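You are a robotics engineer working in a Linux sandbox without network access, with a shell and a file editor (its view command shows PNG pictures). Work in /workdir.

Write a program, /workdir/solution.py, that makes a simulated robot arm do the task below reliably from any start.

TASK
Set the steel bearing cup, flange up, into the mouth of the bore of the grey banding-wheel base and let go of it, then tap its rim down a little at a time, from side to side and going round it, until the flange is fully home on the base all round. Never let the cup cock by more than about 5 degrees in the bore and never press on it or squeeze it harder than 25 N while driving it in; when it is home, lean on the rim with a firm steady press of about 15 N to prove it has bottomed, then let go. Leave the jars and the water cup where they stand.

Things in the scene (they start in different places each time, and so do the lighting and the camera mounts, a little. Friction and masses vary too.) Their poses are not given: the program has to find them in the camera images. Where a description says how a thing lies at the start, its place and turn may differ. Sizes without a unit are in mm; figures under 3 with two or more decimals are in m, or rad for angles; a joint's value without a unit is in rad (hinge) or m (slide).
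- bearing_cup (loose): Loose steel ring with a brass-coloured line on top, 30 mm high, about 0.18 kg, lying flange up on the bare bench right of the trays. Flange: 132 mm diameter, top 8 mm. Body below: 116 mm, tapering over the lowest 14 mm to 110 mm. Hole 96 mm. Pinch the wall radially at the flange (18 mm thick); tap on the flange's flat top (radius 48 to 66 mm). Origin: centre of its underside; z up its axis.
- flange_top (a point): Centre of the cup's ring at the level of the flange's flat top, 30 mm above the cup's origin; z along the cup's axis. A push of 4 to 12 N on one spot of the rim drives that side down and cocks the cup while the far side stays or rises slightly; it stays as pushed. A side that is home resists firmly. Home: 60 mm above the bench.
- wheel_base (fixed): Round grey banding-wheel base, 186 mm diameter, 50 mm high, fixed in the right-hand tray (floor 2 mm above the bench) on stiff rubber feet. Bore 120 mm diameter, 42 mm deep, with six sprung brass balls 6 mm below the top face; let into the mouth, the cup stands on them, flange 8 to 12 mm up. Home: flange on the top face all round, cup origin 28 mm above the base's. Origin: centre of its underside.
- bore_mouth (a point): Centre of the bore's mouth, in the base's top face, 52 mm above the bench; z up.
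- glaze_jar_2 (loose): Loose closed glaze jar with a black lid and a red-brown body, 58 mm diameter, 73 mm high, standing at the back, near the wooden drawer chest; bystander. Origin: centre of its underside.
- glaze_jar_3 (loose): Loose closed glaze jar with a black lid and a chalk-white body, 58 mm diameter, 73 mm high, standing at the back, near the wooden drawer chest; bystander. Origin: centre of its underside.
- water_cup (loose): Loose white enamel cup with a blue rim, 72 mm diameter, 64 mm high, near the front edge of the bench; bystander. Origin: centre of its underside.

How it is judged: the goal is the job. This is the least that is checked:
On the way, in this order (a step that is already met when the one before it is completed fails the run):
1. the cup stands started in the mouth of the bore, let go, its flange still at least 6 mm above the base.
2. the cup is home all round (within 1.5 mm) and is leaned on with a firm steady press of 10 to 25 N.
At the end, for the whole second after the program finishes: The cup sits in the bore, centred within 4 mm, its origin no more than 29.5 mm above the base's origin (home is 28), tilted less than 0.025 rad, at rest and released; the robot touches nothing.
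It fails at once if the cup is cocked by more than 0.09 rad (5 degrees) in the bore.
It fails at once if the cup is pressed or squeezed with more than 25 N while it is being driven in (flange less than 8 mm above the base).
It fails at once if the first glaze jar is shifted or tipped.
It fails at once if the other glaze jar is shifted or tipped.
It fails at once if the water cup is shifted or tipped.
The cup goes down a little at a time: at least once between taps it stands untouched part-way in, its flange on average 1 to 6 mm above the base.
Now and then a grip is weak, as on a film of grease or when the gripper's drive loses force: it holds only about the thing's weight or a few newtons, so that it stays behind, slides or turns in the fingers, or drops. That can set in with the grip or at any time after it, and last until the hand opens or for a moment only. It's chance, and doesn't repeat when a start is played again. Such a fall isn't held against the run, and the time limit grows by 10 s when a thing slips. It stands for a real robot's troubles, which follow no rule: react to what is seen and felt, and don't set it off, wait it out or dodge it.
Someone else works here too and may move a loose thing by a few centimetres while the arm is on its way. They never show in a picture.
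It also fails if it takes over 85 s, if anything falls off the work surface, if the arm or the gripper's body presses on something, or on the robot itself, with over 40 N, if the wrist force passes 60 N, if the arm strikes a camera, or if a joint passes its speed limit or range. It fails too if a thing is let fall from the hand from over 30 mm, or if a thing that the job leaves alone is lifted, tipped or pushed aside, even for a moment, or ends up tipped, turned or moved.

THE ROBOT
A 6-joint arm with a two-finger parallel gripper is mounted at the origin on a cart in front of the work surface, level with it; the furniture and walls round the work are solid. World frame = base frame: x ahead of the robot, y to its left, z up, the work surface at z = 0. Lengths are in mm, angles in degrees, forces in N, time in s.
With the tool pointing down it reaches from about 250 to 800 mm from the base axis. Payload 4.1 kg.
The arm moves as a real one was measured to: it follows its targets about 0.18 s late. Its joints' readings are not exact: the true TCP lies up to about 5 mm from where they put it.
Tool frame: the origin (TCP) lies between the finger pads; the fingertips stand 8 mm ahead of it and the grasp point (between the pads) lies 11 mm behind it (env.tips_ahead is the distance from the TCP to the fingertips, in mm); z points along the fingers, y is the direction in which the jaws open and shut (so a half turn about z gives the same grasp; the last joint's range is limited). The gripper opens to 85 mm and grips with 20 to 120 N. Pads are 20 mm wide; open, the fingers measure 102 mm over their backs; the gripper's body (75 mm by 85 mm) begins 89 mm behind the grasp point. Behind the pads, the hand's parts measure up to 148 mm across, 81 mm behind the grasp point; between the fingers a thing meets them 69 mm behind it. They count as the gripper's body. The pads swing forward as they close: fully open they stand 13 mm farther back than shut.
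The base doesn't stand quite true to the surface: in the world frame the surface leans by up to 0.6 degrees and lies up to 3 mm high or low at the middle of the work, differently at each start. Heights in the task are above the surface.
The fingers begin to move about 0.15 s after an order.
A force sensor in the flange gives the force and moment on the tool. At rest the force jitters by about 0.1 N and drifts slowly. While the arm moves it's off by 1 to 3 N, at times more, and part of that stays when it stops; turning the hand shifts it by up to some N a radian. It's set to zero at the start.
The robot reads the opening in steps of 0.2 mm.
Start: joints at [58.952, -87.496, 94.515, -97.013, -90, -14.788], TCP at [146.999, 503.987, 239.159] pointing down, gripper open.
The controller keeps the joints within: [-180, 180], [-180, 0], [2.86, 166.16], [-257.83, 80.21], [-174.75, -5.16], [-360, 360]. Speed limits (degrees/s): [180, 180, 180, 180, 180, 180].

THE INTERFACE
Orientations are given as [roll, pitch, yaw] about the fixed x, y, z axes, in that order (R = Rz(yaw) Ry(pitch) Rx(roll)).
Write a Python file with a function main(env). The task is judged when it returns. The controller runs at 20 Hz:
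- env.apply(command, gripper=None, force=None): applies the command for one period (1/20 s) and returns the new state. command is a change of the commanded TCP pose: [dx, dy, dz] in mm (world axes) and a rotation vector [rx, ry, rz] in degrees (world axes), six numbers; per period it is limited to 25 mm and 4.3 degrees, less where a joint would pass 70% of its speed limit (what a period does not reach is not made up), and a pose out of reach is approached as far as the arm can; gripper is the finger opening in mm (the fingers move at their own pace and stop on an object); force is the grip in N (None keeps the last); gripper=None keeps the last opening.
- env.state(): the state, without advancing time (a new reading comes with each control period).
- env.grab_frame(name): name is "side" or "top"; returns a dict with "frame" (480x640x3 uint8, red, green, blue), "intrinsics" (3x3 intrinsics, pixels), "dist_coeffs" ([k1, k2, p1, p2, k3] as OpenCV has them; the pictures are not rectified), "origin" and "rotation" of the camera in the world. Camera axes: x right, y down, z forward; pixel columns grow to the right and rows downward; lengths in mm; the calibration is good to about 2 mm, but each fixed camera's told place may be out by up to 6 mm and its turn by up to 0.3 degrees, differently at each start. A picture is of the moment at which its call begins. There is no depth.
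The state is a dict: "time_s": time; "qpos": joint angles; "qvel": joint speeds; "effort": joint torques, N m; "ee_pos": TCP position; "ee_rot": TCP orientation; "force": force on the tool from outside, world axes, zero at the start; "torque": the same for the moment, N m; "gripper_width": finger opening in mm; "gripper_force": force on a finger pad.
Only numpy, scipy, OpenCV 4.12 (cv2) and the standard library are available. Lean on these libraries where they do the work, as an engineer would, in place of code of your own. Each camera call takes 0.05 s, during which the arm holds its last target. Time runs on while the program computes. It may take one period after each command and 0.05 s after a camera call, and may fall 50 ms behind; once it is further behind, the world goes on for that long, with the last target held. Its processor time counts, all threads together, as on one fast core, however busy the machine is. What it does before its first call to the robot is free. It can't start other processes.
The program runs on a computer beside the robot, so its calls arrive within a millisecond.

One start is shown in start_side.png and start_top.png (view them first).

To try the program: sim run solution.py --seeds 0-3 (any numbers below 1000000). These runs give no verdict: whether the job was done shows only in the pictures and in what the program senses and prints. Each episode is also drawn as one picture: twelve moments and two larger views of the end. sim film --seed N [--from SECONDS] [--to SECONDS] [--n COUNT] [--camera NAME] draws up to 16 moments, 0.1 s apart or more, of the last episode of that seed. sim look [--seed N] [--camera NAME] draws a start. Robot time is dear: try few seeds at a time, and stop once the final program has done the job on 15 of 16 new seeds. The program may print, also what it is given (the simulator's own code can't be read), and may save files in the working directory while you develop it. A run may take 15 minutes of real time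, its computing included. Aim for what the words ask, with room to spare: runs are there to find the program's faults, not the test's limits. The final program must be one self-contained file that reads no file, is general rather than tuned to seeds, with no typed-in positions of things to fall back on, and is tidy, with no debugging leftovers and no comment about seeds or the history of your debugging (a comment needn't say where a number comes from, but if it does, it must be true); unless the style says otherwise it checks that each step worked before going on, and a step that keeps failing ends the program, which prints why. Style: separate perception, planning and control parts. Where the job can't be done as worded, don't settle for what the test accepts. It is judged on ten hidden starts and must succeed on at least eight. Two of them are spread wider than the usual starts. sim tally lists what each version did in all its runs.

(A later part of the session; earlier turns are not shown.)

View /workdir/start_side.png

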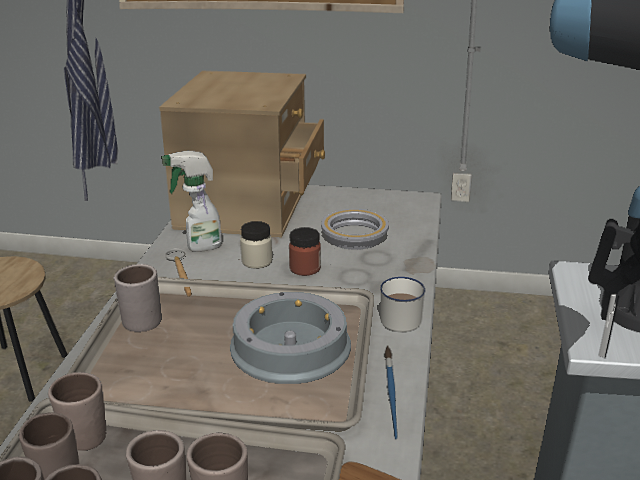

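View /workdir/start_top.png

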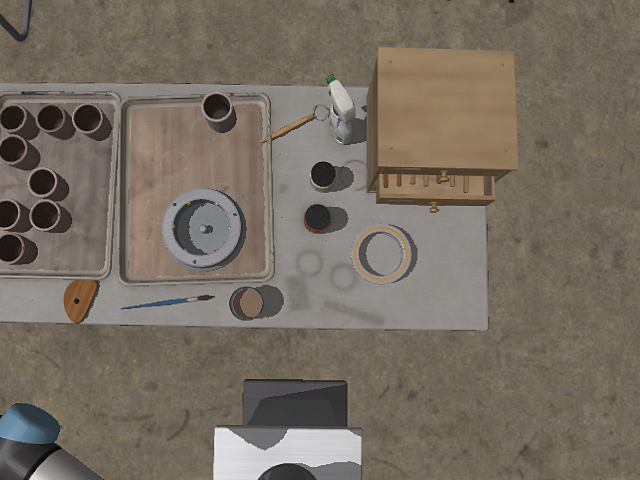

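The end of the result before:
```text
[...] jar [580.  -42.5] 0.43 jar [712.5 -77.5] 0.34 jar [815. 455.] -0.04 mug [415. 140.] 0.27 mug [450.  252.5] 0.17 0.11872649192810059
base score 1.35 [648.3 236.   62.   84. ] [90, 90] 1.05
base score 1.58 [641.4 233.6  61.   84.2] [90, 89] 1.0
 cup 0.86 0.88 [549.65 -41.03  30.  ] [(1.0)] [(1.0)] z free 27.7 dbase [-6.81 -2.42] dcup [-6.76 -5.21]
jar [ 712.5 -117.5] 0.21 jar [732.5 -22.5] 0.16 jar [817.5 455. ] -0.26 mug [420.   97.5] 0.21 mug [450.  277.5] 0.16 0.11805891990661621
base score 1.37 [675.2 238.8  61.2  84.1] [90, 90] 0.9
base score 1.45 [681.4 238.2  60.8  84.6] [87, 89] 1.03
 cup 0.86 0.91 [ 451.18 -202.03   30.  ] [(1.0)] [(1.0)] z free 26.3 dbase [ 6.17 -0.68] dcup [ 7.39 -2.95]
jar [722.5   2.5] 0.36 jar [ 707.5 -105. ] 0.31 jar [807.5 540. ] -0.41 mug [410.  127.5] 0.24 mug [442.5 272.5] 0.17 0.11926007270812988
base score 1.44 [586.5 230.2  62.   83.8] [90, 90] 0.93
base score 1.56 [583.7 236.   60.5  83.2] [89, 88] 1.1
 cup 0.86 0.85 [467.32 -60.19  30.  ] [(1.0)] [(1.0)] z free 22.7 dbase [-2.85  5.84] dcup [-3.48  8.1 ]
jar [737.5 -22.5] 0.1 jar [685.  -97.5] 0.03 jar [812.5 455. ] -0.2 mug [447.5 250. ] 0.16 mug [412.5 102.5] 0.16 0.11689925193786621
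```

```bash
cd /workdir; sed 's/DEBUG=True/DEBUG=False/' p1.py > e1.py; cat >> e1.py <<'E'
import pickle
np.set_printoptions(suppress=True,precision=2,linewidth=150)
class Arm:
    def __init__(s,env):
        s.env=env; s.s=env.state(); s.cmd=np.array(s.s['ee_pos']); s.yaw=s.s['ee_rot'][2]; s.log=[]; s.tag=''
    def step(s,d=(0,0,0),dy=0,**k):
        s.s=s.env.apply([*d,0,0,dy],**k); s.cmd=s.cmd+d; s.yaw+=dy; s.log.append((s.tag,s.cmd,s.s))
    def wait(s,t,**k):
        for _ in range(round(t*20)): s.step(**k)
    def move(s,p,yaw=None,v=300,**k):
        d=np.array(p)-s.cmd; dy=0 if yaw is None else yaw-s.yaw; L=np.linalg.norm(d)
        n=int(20*max(1.5*L/v,1.5*abs(dy)/80,np.sqrt(6*L/1500)))+1
        u=np.linspace(0,1,n+1); u=np.diff(3*u*u-2*u**3)
        for w in u: s.step(d*w,dy*w,**k)
def main(env):
    a=Arm(env); shots={}
    def look(n):
        shots[n]=({c:env.grab_frame(c) for c in('top','side')},a.s); return [View(shots[n][0][c]) for c in('top','side')]
    T,S=look('start'); b=find_base(T,REACH); b2=find_base(S,area_round(b,125)); c,_=spot_ring(T,REACH,30); c=fit_ring([T],Ring(c,UP),.01,.001).centre
    a.tag='go'; a.move(b+[-72,0,60],90,gripper=0,force=20); a.move(b+[-72,0,20]); a.wait(.5)
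    for v in (8,3):
        a.tag='touch%d'%v; f0=a.s['force'][2]
        while a.s['force'][2]-f0<3: a.step((0,0,-v/20))
        a.wait(.8); a.tag='up'; a.move(a.cmd+[0,0,4]); a.wait(.5)
    zb=a.cmd[2]-4
    a.tag='go'; a.move(a.cmd+[0,0,60]); g=c+[-57,0,0]
    a.move(xyz(g,110),gripper=55); a.wait(.3); look('hover'); a.move(xyz(g,zb-22-8),v=100); a.wait(.3); look('down')
    a.tag='grip'; a.wait(1.2,gripper=0,force=50); look('grip'); a.tag='lift'; a.move(a.cmd+[0,0,70],v=100); a.wait(.5); look('lift')
    a.tag='carry'; a.move(xyz(b+[-57,0,0],a.cmd[2]),v=200); a.wait(.5); look('over')
    a.tag='weak'; a.wait(1,force=20); look('weak')
    for n in ('over','weak'):
        vs=[View(shots[n][0]['top']),View(shots[n][0]['side'],b-b2)]
        z=a.cmd[2]-zb+52+8
        c,s=spot_ring(vs[1],area_round(b,110),z); r=fit_ring(vs,Ring(c,UP),10,.3); print(n,s,r.centre-b,r.normal,r.seen,z-52,[fit_ring([v],Ring(c,UP),10,.3).centre-b for v in vs])
    a.move(a.cmd+xyz(b-r.centre,0)); a.move(a.cmd+[0,0,52+36-r.centre[2]]); a.wait(.4)
    a.tag='lower'; f0=a.s['force'][2]; z0=a.cmd[2]
    while a.s['force'][2]-f0<2 and a.cmd[2]>z0-17: a.step((0,0,-.4))
    a.wait(.4); look('set'); a.tag='open'; a.wait(.8,gripper=40); a.move(a.cmd+[0,0,30]); a.wait(.5,gripper=0); look('let')
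    def rep(n):
        vs=[View(shots[n][0]['top']),View(shots[n][0]['side'],b-b2)]
        r=fit_ring(vs,Ring(b+[0,0,14],UP),10,.3); print(n,r.centre-b,r.normal*57,r.seen)
    rep('set');rep('let')
    for i,(ang,h) in enumerate([(180,7),(0,7),(90,4),(270,4),(180,2),(0,1),(90,0),(270,0),(180,0),(0,0)]):
        a.tag='go'; p=b[:2]+57*heading(np.radians(ang)); a.move(xyz(p,zb+24)); a.move(xyz(p,zb+20)); a.wait(.3); a.tag='tap%d'%i; f0=a.s['force'][2]
        while a.s['force'][2]-f0<12 and a.cmd[2]>zb+8+h: a.step((0,0,-.3))
        a.wait(.4); a.tag='go'; a.move(xyz(p,zb+24)); look('t%d'%i); rep('t%d'%i)
    print(zb)
    pickle.dump((a.log,shots),open('/workdir/e1.pkl','wb'))
E
sim run e1.py --seeds 0; python3 -c "import matplotlib"; ls pics
```

```text
seed 0: ran (61.65 s)
  peaks (forces smoothed over 0.04 s; joint_speed as a share of its limit): {'wrist_N': 16.84, 'joint_speed': 0.26}
  printed:
    over 0.7028436 [ 3.19 -1.43 45.07] [ 0.02 -0.01  1.  ] [np.float64(0.5222222222222223), np.float64(0.9111111111111111)] 48.0 [array([ 2.93, -1.9 , 48.21]), array([  7.78, -14.4 ,  36.18])]
    weak 0.7009073 [ 3.21 -1.44 45.07] [ 0.02 -0.01  1.  ] [np.float64(0.5222222222222223), np.float64(0.9333333333333333)] 48.0 [array([ 3.05, -1.87, 48.05]), array([  7.84, -14.6 ,  36.04])]
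    set [ 0.11  0.37 21.52] [ 0.41 -0.67 56.99] [np.float64(0.5444444444444444), np.float64(0.9222222222222223)]
    let [ 0.31  0.42 21.58] [ 0.78 -1.18 56.98] [np.float64(0.4777777777777778), np.float64(0.9111111111111111)]
    t0 [-0.31  0.68 18.62] [-3.21 -0.8  56.9 ] [np.float64(0.5), np.float64(0.8222222222222222)]
    t1 [ 0.84  0.81 18.18] [ 3.72 -1.07 56.87] [np.float64(0.37777777777777777), np.float64(0.9444444444444444)]
    t2 [ 1.98 -2.31 13.28] [ 2.56  3.85 56.81] [np.float64(0.2111111111111111), np.float64(0.9)]
    t3 [ 0.41  0.19 14.75] [ 2.57 -3.34 56.84] [np.float64(0.16666666666666666), np.float64(1.0)]
    t4 [ 0.14  0.33 12.45] [-1.58 -2.81 56.91] [np.float64(0.5), np.float64(0.8444444444444444)]
    t5 [ 0.38  0.69 10.98] [ 1.72 -1.57 56.95] [np.float64(0.37777777777777777), np.float64(0.9888888888888889)]
    t6 [ 1.57 -2.57  7.62] [ 0.32 -0.32 57.  ] [np.float64(0.2111111111111111), np.float64(0.8888888888888888)]
    t7 [0.26 0.69 9.75] [ 0.51 -1.08 56.99] [np.float64(0.15555555555555556), np.float64(1.0)]
    t8 [0.46 0.64 9.69] [ 0.41 -1.09 56.99] [np.float64(0.5), np.float64(0.8555555555555555)]
    t9 [0.53 0.87 9.82] [ 0.63 -1.05 56.99] [np.float64(0.37777777777777777), np.float64(0.9888888888888889)]
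    66.59999999999978
seed 0 drawn, picture: /workdir/pics/film_17_0.png
1 run
film_17_0.png
Traceback (most recent call last):
  File "<string>", line 1, in <module>
    import matplotlib
ModuleNotFoundError: No module named 'matplotlib'
```

View /workdir/pics/film_17_0.png

```bash
cd /workdir; cat > v1.py <<'E'
import pickle,numpy as np,cv2
np.set_printoptions(suppress=True,precision=2,linewidth=170)
log,sh=pickle.load(open('e1.pkl','rb'))
i=0
for k,(t,c,s) in enumerate(log):
    if t in('touch8','touch3','lower','tap0','tap3','tap9') and (abs(s['force'][2]-log[k-6][2]['force'][2])>.7 or k%5==0) or t in('grip','lift','weak','open') and k%4==0 or t in('carry','up') and k%5==0 or k<70 and k%5==0:
        print(t,'%.2f'%s['time_s'],c[2].round(2),s['ee_pos']-c,s['force'],s['torque'],'%.1f %.1f'%(s['gripper_width'],s['gripper_force']))
ims=[np.vstack([sh[n][0]['top']['frame'][60:380,60:540],sh[n][0]['side']['frame'][100:420,60:540]]) for n in('hover','grip','over','let')]
cv2.imwrite('m.png',np.hstack(ims)[...,::-1])
E
python3 v1.py
```

View /workdir/m.png

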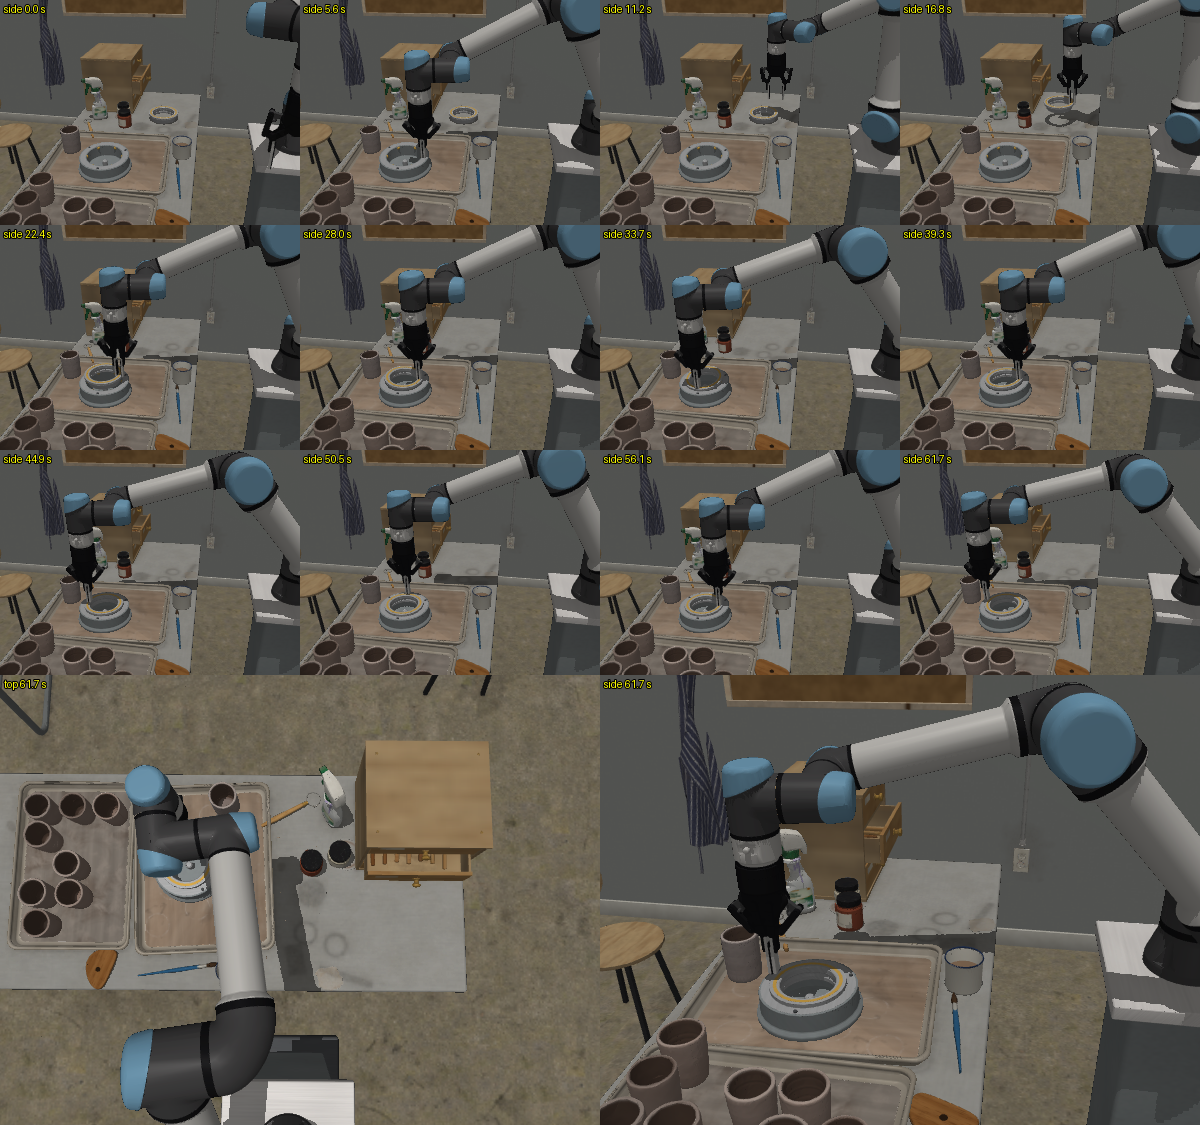

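```text
go 0.15 239.03 [-0.46  0.26  0.13] [-0.05  0.13 -0.07] [-0.  0.  0.] 85.5 0.0
go 0.40 234.79 [-11.32   6.26   3.15] [-1.35  0.4   0.59] [0.03 0.06 0.  ] 64.4 0.0
go 0.65 225.48 [-23.67  13.21   6.6 ] [-1.36  1.78  0.42] [ 0.03  0.07 -0.01] 27.0 0.0
go 0.90 212.28 [-33.23  18.77   9.29] [-1.89 -0.09 -0.4 ] [0.05 0.06 0.  ] 0.0 0.0
go 1.15 196.42 [-39.79  22.68  11.14] [-0.67  0.57 -0.05] [ 0.01  0.06 -0.  ] 0.0 0.0
go 1.40 179.11 [-43.36  24.87  12.16] [-1.72  2.69 -0.81] [ 0.03  0.07 -0.01] 0.0 0.0
go 1.65 161.55 [-43.92  25.27  12.38] [-1.52  1.8   1.16] [ 0.03  0.05 -0.01] 0.0 0.0
go 1.90 144.97 [-41.45  23.82  11.75] [-1.65  0.05  0.02] [-0.01  0.07 -0.  ] 0.0 0.0
go 2.15 130.56 [-35.92  20.55  10.22] [-3.61  1.5  -0.71] [0.02 0.07 0.  ] 0.0 0.0
go 2.40 119.55 [-27.34  15.52   7.76] [-2.95  0.39 -1.04] [-0.01  0.08 -0.  ] 0.0 0.0
go 2.65 113.13 [-15.69   8.81   4.4 ] [-2.53  0.22 -0.08] [-0.03  0.05  0.  ] 0.0 0.0
go 2.90 106.95 [-2.83  1.54  5.63] [-2.69 -0.12  0.4 ] [-0.02  0.06  0.01] 0.0 0.0
go 3.15 77.05 [ 0.    0.14 19.64] [-2.86  0.13 -0.01] [-0.01  0.12  0.01] 0.0 0.0
go 3.40 72.0 [-0.06 -0.01  3.29] [-3.67 -0.05  0.34] [ 0.    0.09 -0.  ] 0.0 0.0
touch8 3.90 70.8 [0.01 0.   1.03] [-3.45  0.09 -0.02] [0.01 0.11 0.  ] 0.0 0.0
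touch8 4.15 68.8 [0.01 0.   1.38] [-3.56  0.67  0.39] [0.02 0.1  0.  ] 0.0 0.0
touch8 4.40 66.8 [-0.   0.   1.4] [-3.74  0.48  0.15] [-0.   0.1  0. ] 0.0 0.0
touch8 4.50 66.0 [0.05 0.01 1.46] [-3.24  0.24  2.23] [-0.04  0.17  0.01] -0.0 1.0
touch8 4.55 65.6 [0.12 0.01 1.63] [-4.88 -0.07  6.14] [-0.18  0.67  0.01] -0.0 2.9
touch8 4.60 65.6 [0.16 0.02 1.46] [-6.57 -0.69  9.44] [-0.31  1.18  0.03] -0.0 4.6
touch8 4.65 65.6 [0.2  0.02 1.33] [-7.99 -1.14 12.  ] [-0.45  1.59  0.03] -0.0 5.9
touch8 4.70 65.6 [0.21 0.03 1.26] [-9.14 -1.4  13.68] [-0.51  1.85  0.02] -0.0 6.6
touch8 4.75 65.6 [0.23 0.02 1.23] [-9.46 -1.98 14.73] [-0.56  2.    0.02] -0.0 7.1
touch8 4.80 65.6 [0.23 0.03 1.2 ] [-9.65 -1.72 14.75] [-0.59  2.1   0.04] -0.0 7.3
touch8 4.85 65.6 [0.23 0.03 1.18] [-9.91 -2.13 15.04] [-0.6   2.16  0.04] -0.0 7.4
touch8 4.90 65.6 [0.23 0.03 1.18] [-9.99 -1.79 15.22] [-0.62  2.18  0.03] -0.0 7.5
touch8 4.95 65.6 [0.24 0.03 1.18] [-10.04  -1.78  15.36] [-0.61  2.2   0.03] -0.0 7.6
touch8 5.00 65.6 [0.24 0.03 1.17] [-10.28  -1.84  15.59] [-0.63  2.22  0.03] -0.0 7.6
touch8 5.05 65.6 [0.24 0.03 1.17] [-10.43  -1.97  15.59] [-0.63  2.22  0.03] -0.0 7.6
touch8 5.15 65.6 [0.23 0.03 1.17] [-10.34  -1.9   15.44] [-0.62  2.23  0.03] -0.0 7.6
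up 5.40 66.64 [0.24 0.03 0.14] [-10.31  -1.77  15.27] [-0.63  2.21  0.03] -0.0 7.6
up 5.65 69.6 [ 0.04  0.01 -0.93] [-3.73  0.35  0.21] [-0.01  0.11  0.01] 0.0 0.0
up 5.90 69.6 [ 0.01  0.   -0.06] [-3.16  0.19 -0.18] [0.01 0.09 0.  ] 0.0 0.0
touch3 6.15 69.15 [0.01 0.   0.38] [-2.94  0.15 -0.38] [-0.01  0.09 -0.01] 0.0 0.0
touch3 6.40 68.4 [0.   0.   0.51] [-3.08  0.14 -0.34] [-0.01  0.1   0.01] 0.0 0.0
touch3 6.65 67.65 [0.   0.   0.53] [-3.08  0.25 -0.18] [0.  0.1 0. ] 0.0 0.0
touch3 6.80 67.2 [0.01 0.   0.54] [-3.35  0.5   0.63] [-0.01  0.12 -0.  ] 0.0 0.2
touch3 6.85 67.05 [0.04 0.   0.58] [-3.06  0.39  1.09] [-0.    0.13 -0.  ] -0.0 0.5
touch3 6.90 66.9 [0.06 0.01 0.62] [-3.8   0.28  1.99] [-0.02  0.17  0.  ] -0.0 0.8
touch3 6.95 66.75 [0.08 0.01 0.68] [-3.94  0.5   2.75] [-0.05  0.26  0.02] -0.0 1.2
touch3 7.00 66.6 [0.11 0.01 0.76] [-4.36  0.59  3.64] [-0.09  0.4   0.01] -0.0 1.8
touch3 7.05 66.6 [0.13 0.02 0.69] [-4.79 -0.2   4.88] [-0.16  0.57 -0.  ] -0.0 2.4
touch3 7.10 66.6 [0.15 0.02 0.64] [-5.36  0.15  5.74] [-0.17  0.71  0.01] -0.0 2.9
touch3 7.15 66.6 [0.16 0.02 0.62] [-5.78 -0.18  6.14] [-0.2   0.79  0.01] -0.0 3.1
touch3 7.20 66.6 [0.16 0.02 0.59] [-5.8  -0.02  6.46] [-0.21  0.85  0.02] -0.0 3.3
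touch3 7.25 66.6 [0.16 0.02 0.58] [-6.02 -0.28  6.57] [-0.23  0.87  0.  ] -0.0 3.4
touch3 7.30 66.6 [0.16 0.02 0.57] [-5.91 -0.18  6.84] [-0.24  0.9   0.02] -0.0 3.4
touch3 7.35 66.6 [0.17 0.02 0.58] [-5.8   0.06  7.11] [-0.25  0.91  0.01] -0.0 3.5
touch3 7.40 66.6 [0.17 0.02 0.58] [-5.97 -0.39  7.01] [-0.24  0.92  0.  ] -0.0 3.5
touch3 7.45 66.6 [0.17 0.02 0.58] [-5.82 -0.39  7.09] [-0.25  0.92  0.01] -0.0 3.5
touch3 7.65 66.6 [0.17 0.02 0.57] [-5.98 -0.42  7.11] [-0.25  0.93  0.01] -0.0 3.5
up 7.90 69.56 [ 0.13  0.02 -2.3 ] [-5.34  0.22  5.07] [-0.17  0.68  0.01] -0.0 2.6
up 8.15 70.6 [ 0.03  0.01 -0.59] [-3.27  0.59 -0.08] [0.01 0.09 0.01] 0.0 0.0
up 8.40 70.6 [ 0.    0.   -0.03] [-3.25  0.14 -0.13] [-0.    0.11  0.01] 0.0 0.0
grip 13.15 36.6 [-0.    0.01  0.03] [-2.64  0.12  0.6 ] [-0.01  0.1   0.  ] 55.0 0.0
grip 13.35 36.6 [-0.  0.  0.] [-2.87  0.14  0.71] [-0.02  0.1   0.01] 34.1 0.0
grip 13.55 36.6 [ 0.17 -0.07  0.18] [-2.83  0.54  2.98] [0.07 0.03 0.03] 13.4 49.9
grip 13.75 36.6 [ 0.17 -0.07  0.19] [-3.07  0.44  2.99] [0.06 0.   0.02] 13.4 49.9
grip 13.95 36.6 [ 0.17 -0.07  0.19] [-2.96  0.61  2.97] [0.08 0.01 0.02] 13.4 49.9
grip 14.15 36.6 [ 0.17 -0.07  0.18] [-2.89  0.66  3.  ] [0.07 0.02 0.03] 13.4 49.9
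lift 14.45 38.23 [ 0.16 -0.06 -1.4 ] [-2.72  0.23  2.08] [ 0.01 -0.05  0.02] 13.4 49.9
lift 14.65 49.38 [-0.19  0.11 -9.19] [-3.31 -0.04 -2.21] [-0.01  0.17  0.01] 13.4 49.6
lift 14.85 66.84 [ -0.12   0.06 -14.79] [-3.69  0.21 -2.69] [-0.01  0.19  0.02] 13.4 49.6
lift 15.05 85.56 [ -0.03   0.01 -16.26] [-3.76 -0.55 -1.06] [-0.03  0.19  0.02] 13.4 49.6
lift 15.25 100.5 [  0.02  -0.02 -13.32] [-2.9   0.77 -1.97] [-0.01  0.18  0.01] 13.4 49.6
lift 15.45 106.6 [ 0.02 -0.01 -5.96] [-2.79  0.88 -1.33] [-0.    0.2   0.01] 13.4 49.6
lift 15.65 106.6 [-0.05  0.02 -0.92] [-2.35 -0.27 -2.18] [-0.01  0.15  0.02] 13.4 49.6
lift 15.85 106.6 [-0.08  0.04 -0.22] [-2.8   0.58 -1.98] [-0.01  0.17  0.01] 13.4 49.6
carry 16.30 106.6 [-2.18 -5.35 -0.14] [-3.07 -0.49 -2.05] [-0.05  0.2   0.01] 13.4 49.6
carry 16.55 106.6 [ -5.29 -13.55  -0.14] [-3.76  0.1  -1.65] [-0.06  0.2   0.01] 13.4 49.6
carry 16.80 106.6 [ -7.88 -20.54  -0.13] [-2.89 -0.03 -1.47] [-0.05  0.19  0.  ] 13.4 49.6
carry 17.05 106.6 [ -9.86 -25.98  -0.12] [-2.73 -0.99 -0.82] [-0.03  0.2   0.  ] 13.4 49.6
carry 17.30 106.6 [-11.23 -29.84  -0.11] [-4.83  0.22 -1.6 ] [-0.04  0.21  0.01] 13.4 49.6
carry 17.55 106.6 [-12.02 -32.11  -0.08] [-3.33  1.07 -3.21] [-0.04  0.18  0.01] 13.4 49.6
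carry 17.80 106.6 [-12.22 -32.76  -0.07] [-2.85 -0.43 -0.49] [-0.02  0.21  0.02] 13.4 49.6
carry 18.05 106.6 [-11.84 -31.78  -0.04] [-4.03 -0.09 -1.1 ] [-0.   0.2  0. ] 13.4 49.6
carry 18.30 106.6 [-10.88 -29.17  -0.05] [-2.05 -0.47 -1.05] [-0.02  0.18  0.01] 13.4 49.6
carry 18.55 106.6 [ -9.34 -24.92  -0.08] [-4.39  0.32 -0.76] [0.01 0.19 0.01] 13.4 49.6
carry 18.80 106.6 [ -7.22 -19.07  -0.12] [-3.49  1.26 -1.06] [0.01 0.18 0.02] 13.4 49.6
carry 19.05 106.6 [ -4.48 -11.63  -0.17] [-3.06 -0.46 -1.56] [0.02 0.15 0.01] 13.4 49.6
carry 19.30 106.6 [-1.24 -2.91 -0.21] [-4.08  0.17 -1.71] [0.03 0.18 0.  ] 13.4 49.6
carry 19.55 106.6 [-0.22 -0.22 -0.21] [-3.35 -0.16 -2.01] [-0.    0.18  0.01] 13.4 49.6
weak 20.05 106.6 [-0.12 -0.02 -0.2 ] [-3.38  0.02 -1.67] [-0.01  0.19  0.01] 13.4 49.6
weak 20.25 106.6 [-0.13 -0.02 -0.2 ] [-3.21  0.15 -1.45] [0.   0.18 0.01] 13.4 49.6
weak 20.45 106.6 [-0.12 -0.01 -0.2 ] [-3.17  0.07 -1.38] [0.01 0.19 0.01] 13.4 49.6
weak 20.65 106.6 [-0.12 -0.02 -0.2 ] [-3.18  0.2  -1.37] [0.   0.17 0.02] 13.4 49.6
weak 20.85 106.6 [-0.13 -0.02 -0.2 ] [-3.3  -0.03 -1.34] [0.   0.18 0.01] 13.4 49.6
weak 21.15 105.18 [ 1.91 -0.95  1.19] [-2.73  0.26 -1.37] [-0.01  0.19  0.01] 13.4 49.6
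weak 21.35 97.53 [ 0.23 -0.12  4.67] [-3.2   0.12 -0.74] [0.   0.2  0.01] 13.4 49.6
weak 21.55 97.53 [-0.13 -0.04  0.43] [-3.64  1.02 -1.49] [ 0.02  0.17 -0.  ] 13.4 49.6
lower 21.75 97.13 [-0.13 -0.02  0.27] [-3.05  1.09 -1.76] [0.02 0.17 0.01] 13.4 49.6
lower 22.00 95.13 [-0.12 -0.02  1.13] [-3.41  0.7  -0.92] [0.   0.18 0.01] 13.4 49.6
lower 22.05 94.73 [-0.12 -0.02  1.16] [-3.35  0.54 -0.98] [0.03 0.2  0.01] 13.4 49.6
lower 22.10 94.33 [-0.12 -0.02  1.18] [-3.29  0.35 -0.73] [0.   0.19 0.01] 13.4 49.6
lower 22.25 93.13 [-0.13 -0.02  1.2 ] [-3.59  0.33 -1.28] [0.01 0.19 0.  ] 13.4 49.6
lower 22.50 91.13 [-0.13 -0.02  1.2 ] [-3.13  0.6  -1.06] [ 0.    0.18 -0.  ] 13.4 49.6
lower 22.75 89.13 [-0.13 -0.02  1.2 ] [-2.97  0.48 -1.39] [0.01 0.18 0.  ] 13.4 49.6
lower 23.00 87.13 [-0.13 -0.02  1.2 ] [-3.34  0.15 -0.91] [-0.    0.19  0.01] 13.4 49.6
lower 23.05 86.73 [-0.13 -0.02  1.2 ] [-3.59 -0.03 -0.44] [-0.01  0.17  0.01] 13.4 49.6
lower 23.25 85.13 [-0.   -0.02  1.3 ] [-2.36  0.42 -0.49] [ 0.03 -0.13  0.03] 13.4 49.6
lower 23.45 83.53 [ 0.14 -0.01  1.42] [-1.68  0.71 -0.17] [ 0.1  -0.43  0.03] 13.4 49.7
lower 23.50 83.13 [0.17 0.   1.45] [-1.16  1.21 -0.23] [ 0.14 -0.5   0.03] 13.4 49.7
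lower 23.55 82.73 [0.2  0.02 1.47] [-0.85  1.08  0.21] [ 0.17 -0.52  0.05] 13.4 49.7
lower 23.65 81.93 [0.21 0.07 1.52] [-1.81  0.54  0.37] [ 0.25 -0.42  0.06] 13.4 49.7
lower 23.70 81.93 [0.19 0.1  1.14] [-2.29  1.    1.28] [ 0.29 -0.34  0.06] 13.4 49.8
lower 23.75 81.93 [0.18 0.12 0.8 ] [-2.58  1.38  1.06] [ 0.34 -0.28  0.09] 13.4 49.8
lower 23.80 81.93 [0.16 0.14 0.56] [-2.14  1.37  1.28] [ 0.36 -0.23  0.08] 13.4 49.8
lower 23.85 81.93 [0.16 0.17 0.42] [-2.26  1.46  1.25] [ 0.37 -0.22  0.09] 13.4 49.8
lower 23.90 81.93 [0.16 0.18 0.33] [-2.27  1.51  1.3 ] [ 0.39 -0.22  0.08] 13.4 49.8
lower 23.95 81.93 [0.16 0.18 0.28] [-2.12  1.4   1.17] [ 0.38 -0.22  0.08] 13.4 49.8
lower 24.00 81.93 [0.16 0.19 0.25] [-2.65  1.33  1.13] [ 0.39 -0.19  0.08] 13.4 49.8
open 24.25 81.93 [0.16 0.19 0.2 ] [-2.23  1.51  1.28] [ 0.39 -0.21  0.08] 13.4 49.8
open 24.45 81.93 [-0.    0.01  0.  ] [-3.07 -0.11  0.35] [-0.    0.1   0.01] 34.3 0.0
open 24.65 81.93 [0. 0. 0.] [-3.42  0.02  0.57] [-0.01  0.11  0.01] 40.0 0.0
open 24.85 81.93 [0. 0. 0.] [-3.34 -0.02  0.44] [-0.02  0.11  0.02] 40.0 0.0
open 25.05 87.88 [-0.07 -0.01 -5.78] [-3.05 -0.03 -0.07] [-0.02  0.11  0.01] 40.0 0.0
open 25.25 110.27 [ -0.07  -0.02 -17.23] [-2.18 -1.52 -0.27] [-0.02  0.1   0.01] 40.0 0.0
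open 25.45 111.93 [ 0.2   0.05 -3.4 ] [-3.21  0.41 -0.18] [ 0.    0.1  -0.01] 40.0 0.0
open 25.65 111.93 [ 0.04  0.01 -0.38] [-3.14  0.18 -0.24] [-0.    0.1   0.01] 11.6 0.0
tap0 26.70 86.3 [-0.05  0.04  0.5 ] [-4.    0.46  0.74] [ 0.03  0.28 -0.  ] -0.0 0.3
tap0 26.85 85.4 [-0.04  0.05  0.95] [-4.78  0.25  1.2 ] [0.04 0.35 0.01] -0.0 0.4
tap0 26.95 84.8 [-0.05  0.06  1.06] [-4.73  0.03  1.53] [ 0.04  0.47 -0.01] -0.0 0.7
tap0 27.00 84.5 [-0.05  0.06  1.1 ] [-5.17  0.36  2.23] [0.02 0.53 0.  ] -0.0 0.8
tap0 27.05 84.2 [-0.06  0.05  1.12] [-5.08  0.    2.23] [-0.01  0.59 -0.  ] -0.0 1.0
tap0 27.10 83.9 [-0.06  0.05  1.15] [-4.46  0.22  2.16] [-0.02  0.59 -0.  ] -0.0 1.0
tap0 27.15 83.6 [-0.05  0.05  1.17] [-4.63 -0.08  2.43] [-0.03  0.58 -0.01] -0.0 1.1
tap0 27.20 83.3 [-0.05  0.05  1.18] [-5.12 -0.04  2.67] [-0.03  0.6   0.  ] -0.0 1.2
tap0 27.25 83.0 [-0.04  0.04  1.2 ] [-4.51 -0.02  2.27] [-0.04  0.59  0.01] -0.0 1.2
tap0 27.45 81.8 [-0.03  0.03  1.23] [-4.7   0.04  3.19] [-0.08  0.6   0.  ] -0.0 1.4
tap0 27.55 81.5 [-0.03  0.03  0.93] [-4.98  0.3   3.08] [-0.07  0.66  0.  ] -0.0 1.4
tap0 27.60 81.5 [-0.04  0.04  0.67] [-4.99  0.21  3.32] [-0.05  0.66  0.01] -0.0 1.4
tap0 27.70 81.5 [-0.05  0.03  0.35] [-5.03  0.08  3.03] [-0.07  0.68 -0.01] -0.0 1.4
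tap3 35.25 86.3 [0.03 0.31 0.58] [-3.55  1.95  1.76] [ 0.41  0.16 -0.02] 0.0 0.6
tap3 35.30 86.0 [0.04 0.27 0.79] [-3.75  2.02  1.54] [ 0.41  0.19 -0.01] 0.0 0.7
tap3 35.35 85.7 [0.04 0.24 0.96] [-3.36  1.82  1.98] [ 0.38  0.19 -0.  ] 0.0 0.7
tap3 35.50 84.8 [0.06 0.12 1.18] [-3.48  0.73  2.12] [ 0.12  0.2  -0.01] 0.0 0.8
tap3 35.60 84.2 [0.08 0.04 1.23] [-3.65  0.29  2.24] [-0.02  0.19 -0.  ] 0.0 0.9
tap3 35.70 83.6 [ 0.1  -0.01  1.27] [-3.63  0.02  2.27] [-0.07  0.18  0.01] 0.0 1.0
tap3 35.75 83.3 [ 0.11 -0.03  1.28] [-3.5   0.07  2.08] [-0.12  0.17  0.  ] 0.0 1.0
tap3 35.90 82.4 [ 0.12 -0.07  1.3 ] [-3.78 -0.44  3.09] [-0.18  0.17  0.01] 0.0 1.1
tap3 35.95 82.1 [ 0.13 -0.07  1.3 ] [-3.56 -0.06  2.99] [-0.2   0.16  0.01] 0.0 1.1
tap3 36.00 81.8 [ 0.13 -0.09  1.3 ] [-3.6  -0.5   3.46] [-0.23  0.19  0.  ] 0.0 1.2
tap3 36.05 81.5 [ 0.14 -0.1   1.32] [-3.39 -0.64  3.25] [-0.25  0.2   0.01] 0.0 1.1
tap3 36.10 81.2 [ 0.13 -0.1   1.32] [-3.47 -0.66  3.4 ] [-0.26  0.19  0.01] 0.0 1.2
tap3 36.15 80.9 [ 0.14 -0.11  1.32] [-3.81 -0.57  3.37] [-0.27  0.19  0.01] 0.0 1.2
tap3 36.25 80.3 [ 0.15 -0.12  1.33] [-3.23 -0.5   3.31] [-0.25  0.2   0.02] 0.0 1.3
tap3 36.50 78.8 [ 0.16 -0.13  1.36] [-3.39 -0.47  3.31] [-0.28  0.21  0.  ] 0.0 1.4
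tap3 36.75 78.5 [ 0.15 -0.15  0.46] [-3.8  -0.79  2.92] [-0.32  0.17  0.01] 0.0 1.3
tap9 57.60 86.0 [-0.09 -0.01  0.63] [-3.35  0.39  0.19] [0.   0.11 0.01] 0.0 0.0
tap9 57.70 85.4 [-0.04  0.    0.91] [-3.83  0.57  0.47] [0.  0.1 0. ] 0.0 0.0
tap9 57.80 84.8 [-0.03 -0.01  1.01] [-3.47  0.22  0.77] [-0.    0.11  0.01] 0.0 0.0
tap9 57.85 84.5 [-0.02 -0.01  1.03] [-3.34  0.44  0.43] [-0.    0.11  0.  ] 0.0 0.0
tap9 58.10 83.0 [-0.02 -0.01  1.06] [-3.13  0.41  0.59] [0.02 0.11 0.  ] 0.0 0.0
tap9 58.35 81.5 [-0.02 -0.01  1.06] [-3.21  0.47  1.07] [0.   0.12 0.01] 0.0 0.0
tap9 58.60 80.0 [-0.03 -0.01  1.05] [-3.24  0.91  0.7 ] [ 0.02  0.1  -0.01] 0.0 0.0
tap9 58.85 78.5 [-0.02 -0.01  1.06] [-3.04  1.18  0.08] [0.03 0.11 0.01] 0.0 0.0
tap9 59.10 77.0 [-0.03 -0.01  1.05] [-3.36  0.42  0.48] [0.   0.1  0.01] 0.0 0.0
tap9 59.35 75.5 [-0.02 -0.01  1.06] [-3.43  0.5   1.41] [ 0.02  0.1  -0.  ] -0.0 0.6
tap9 59.40 75.2 [0.03 0.   1.2 ] [-3.59  0.56  3.32] [-0.05  0.38 -0.01] -0.0 1.4
tap9 59.45 74.9 [0.05 0.01 1.37] [-4.68 -0.07  4.73] [-0.11  0.61  0.02] -0.0 2.2
tap9 59.50 74.6 [0.09 0.01 1.54] [-5.46 -0.34  6.38] [-0.16  0.83  0.  ] -0.0 3.1
tap9 59.55 74.3 [0.11 0.02 1.72] [-6.38 -0.39  7.91] [-0.21  1.06  0.01] -0.0 3.9
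tap9 59.60 74.3 [0.15 0.02 1.61] [-7.07 -0.66 10.07] [-0.26  1.3   0.01] -0.0 4.7
tap9 59.65 74.3 [0.18 0.03 1.52] [-7.11 -0.43 11.13] [-0.27  1.38  0.01] -0.0 5.3
tap9 59.70 74.3 [0.21 0.04 1.46] [-7.34 -0.55 11.48] [-0.3   1.51  0.02] -0.0 5.6
tap9 59.75 74.3 [0.22 0.04 1.44] [-7.61 -0.56 11.91] [-0.33  1.58  0.02] -0.0 5.8
tap9 59.80 74.3 [0.23 0.05 1.42] [-8.   -0.79 12.13] [-0.32  1.62  0.03] -0.0 5.9
tap9 59.85 74.3 [0.23 0.04 1.41] [-7.61 -0.72 12.15] [-0.34  1.64  0.01] -0.0 6.0
tap9 59.90 74.3 [0.24 0.04 1.41] [-7.85 -0.94 12.43] [-0.33  1.66  0.02] -0.0 6.1
tap9 59.95 74.3 [0.24 0.04 1.4 ] [-8.19 -0.58 12.15] [-0.34  1.66  0.01] -0.0 6.1
```

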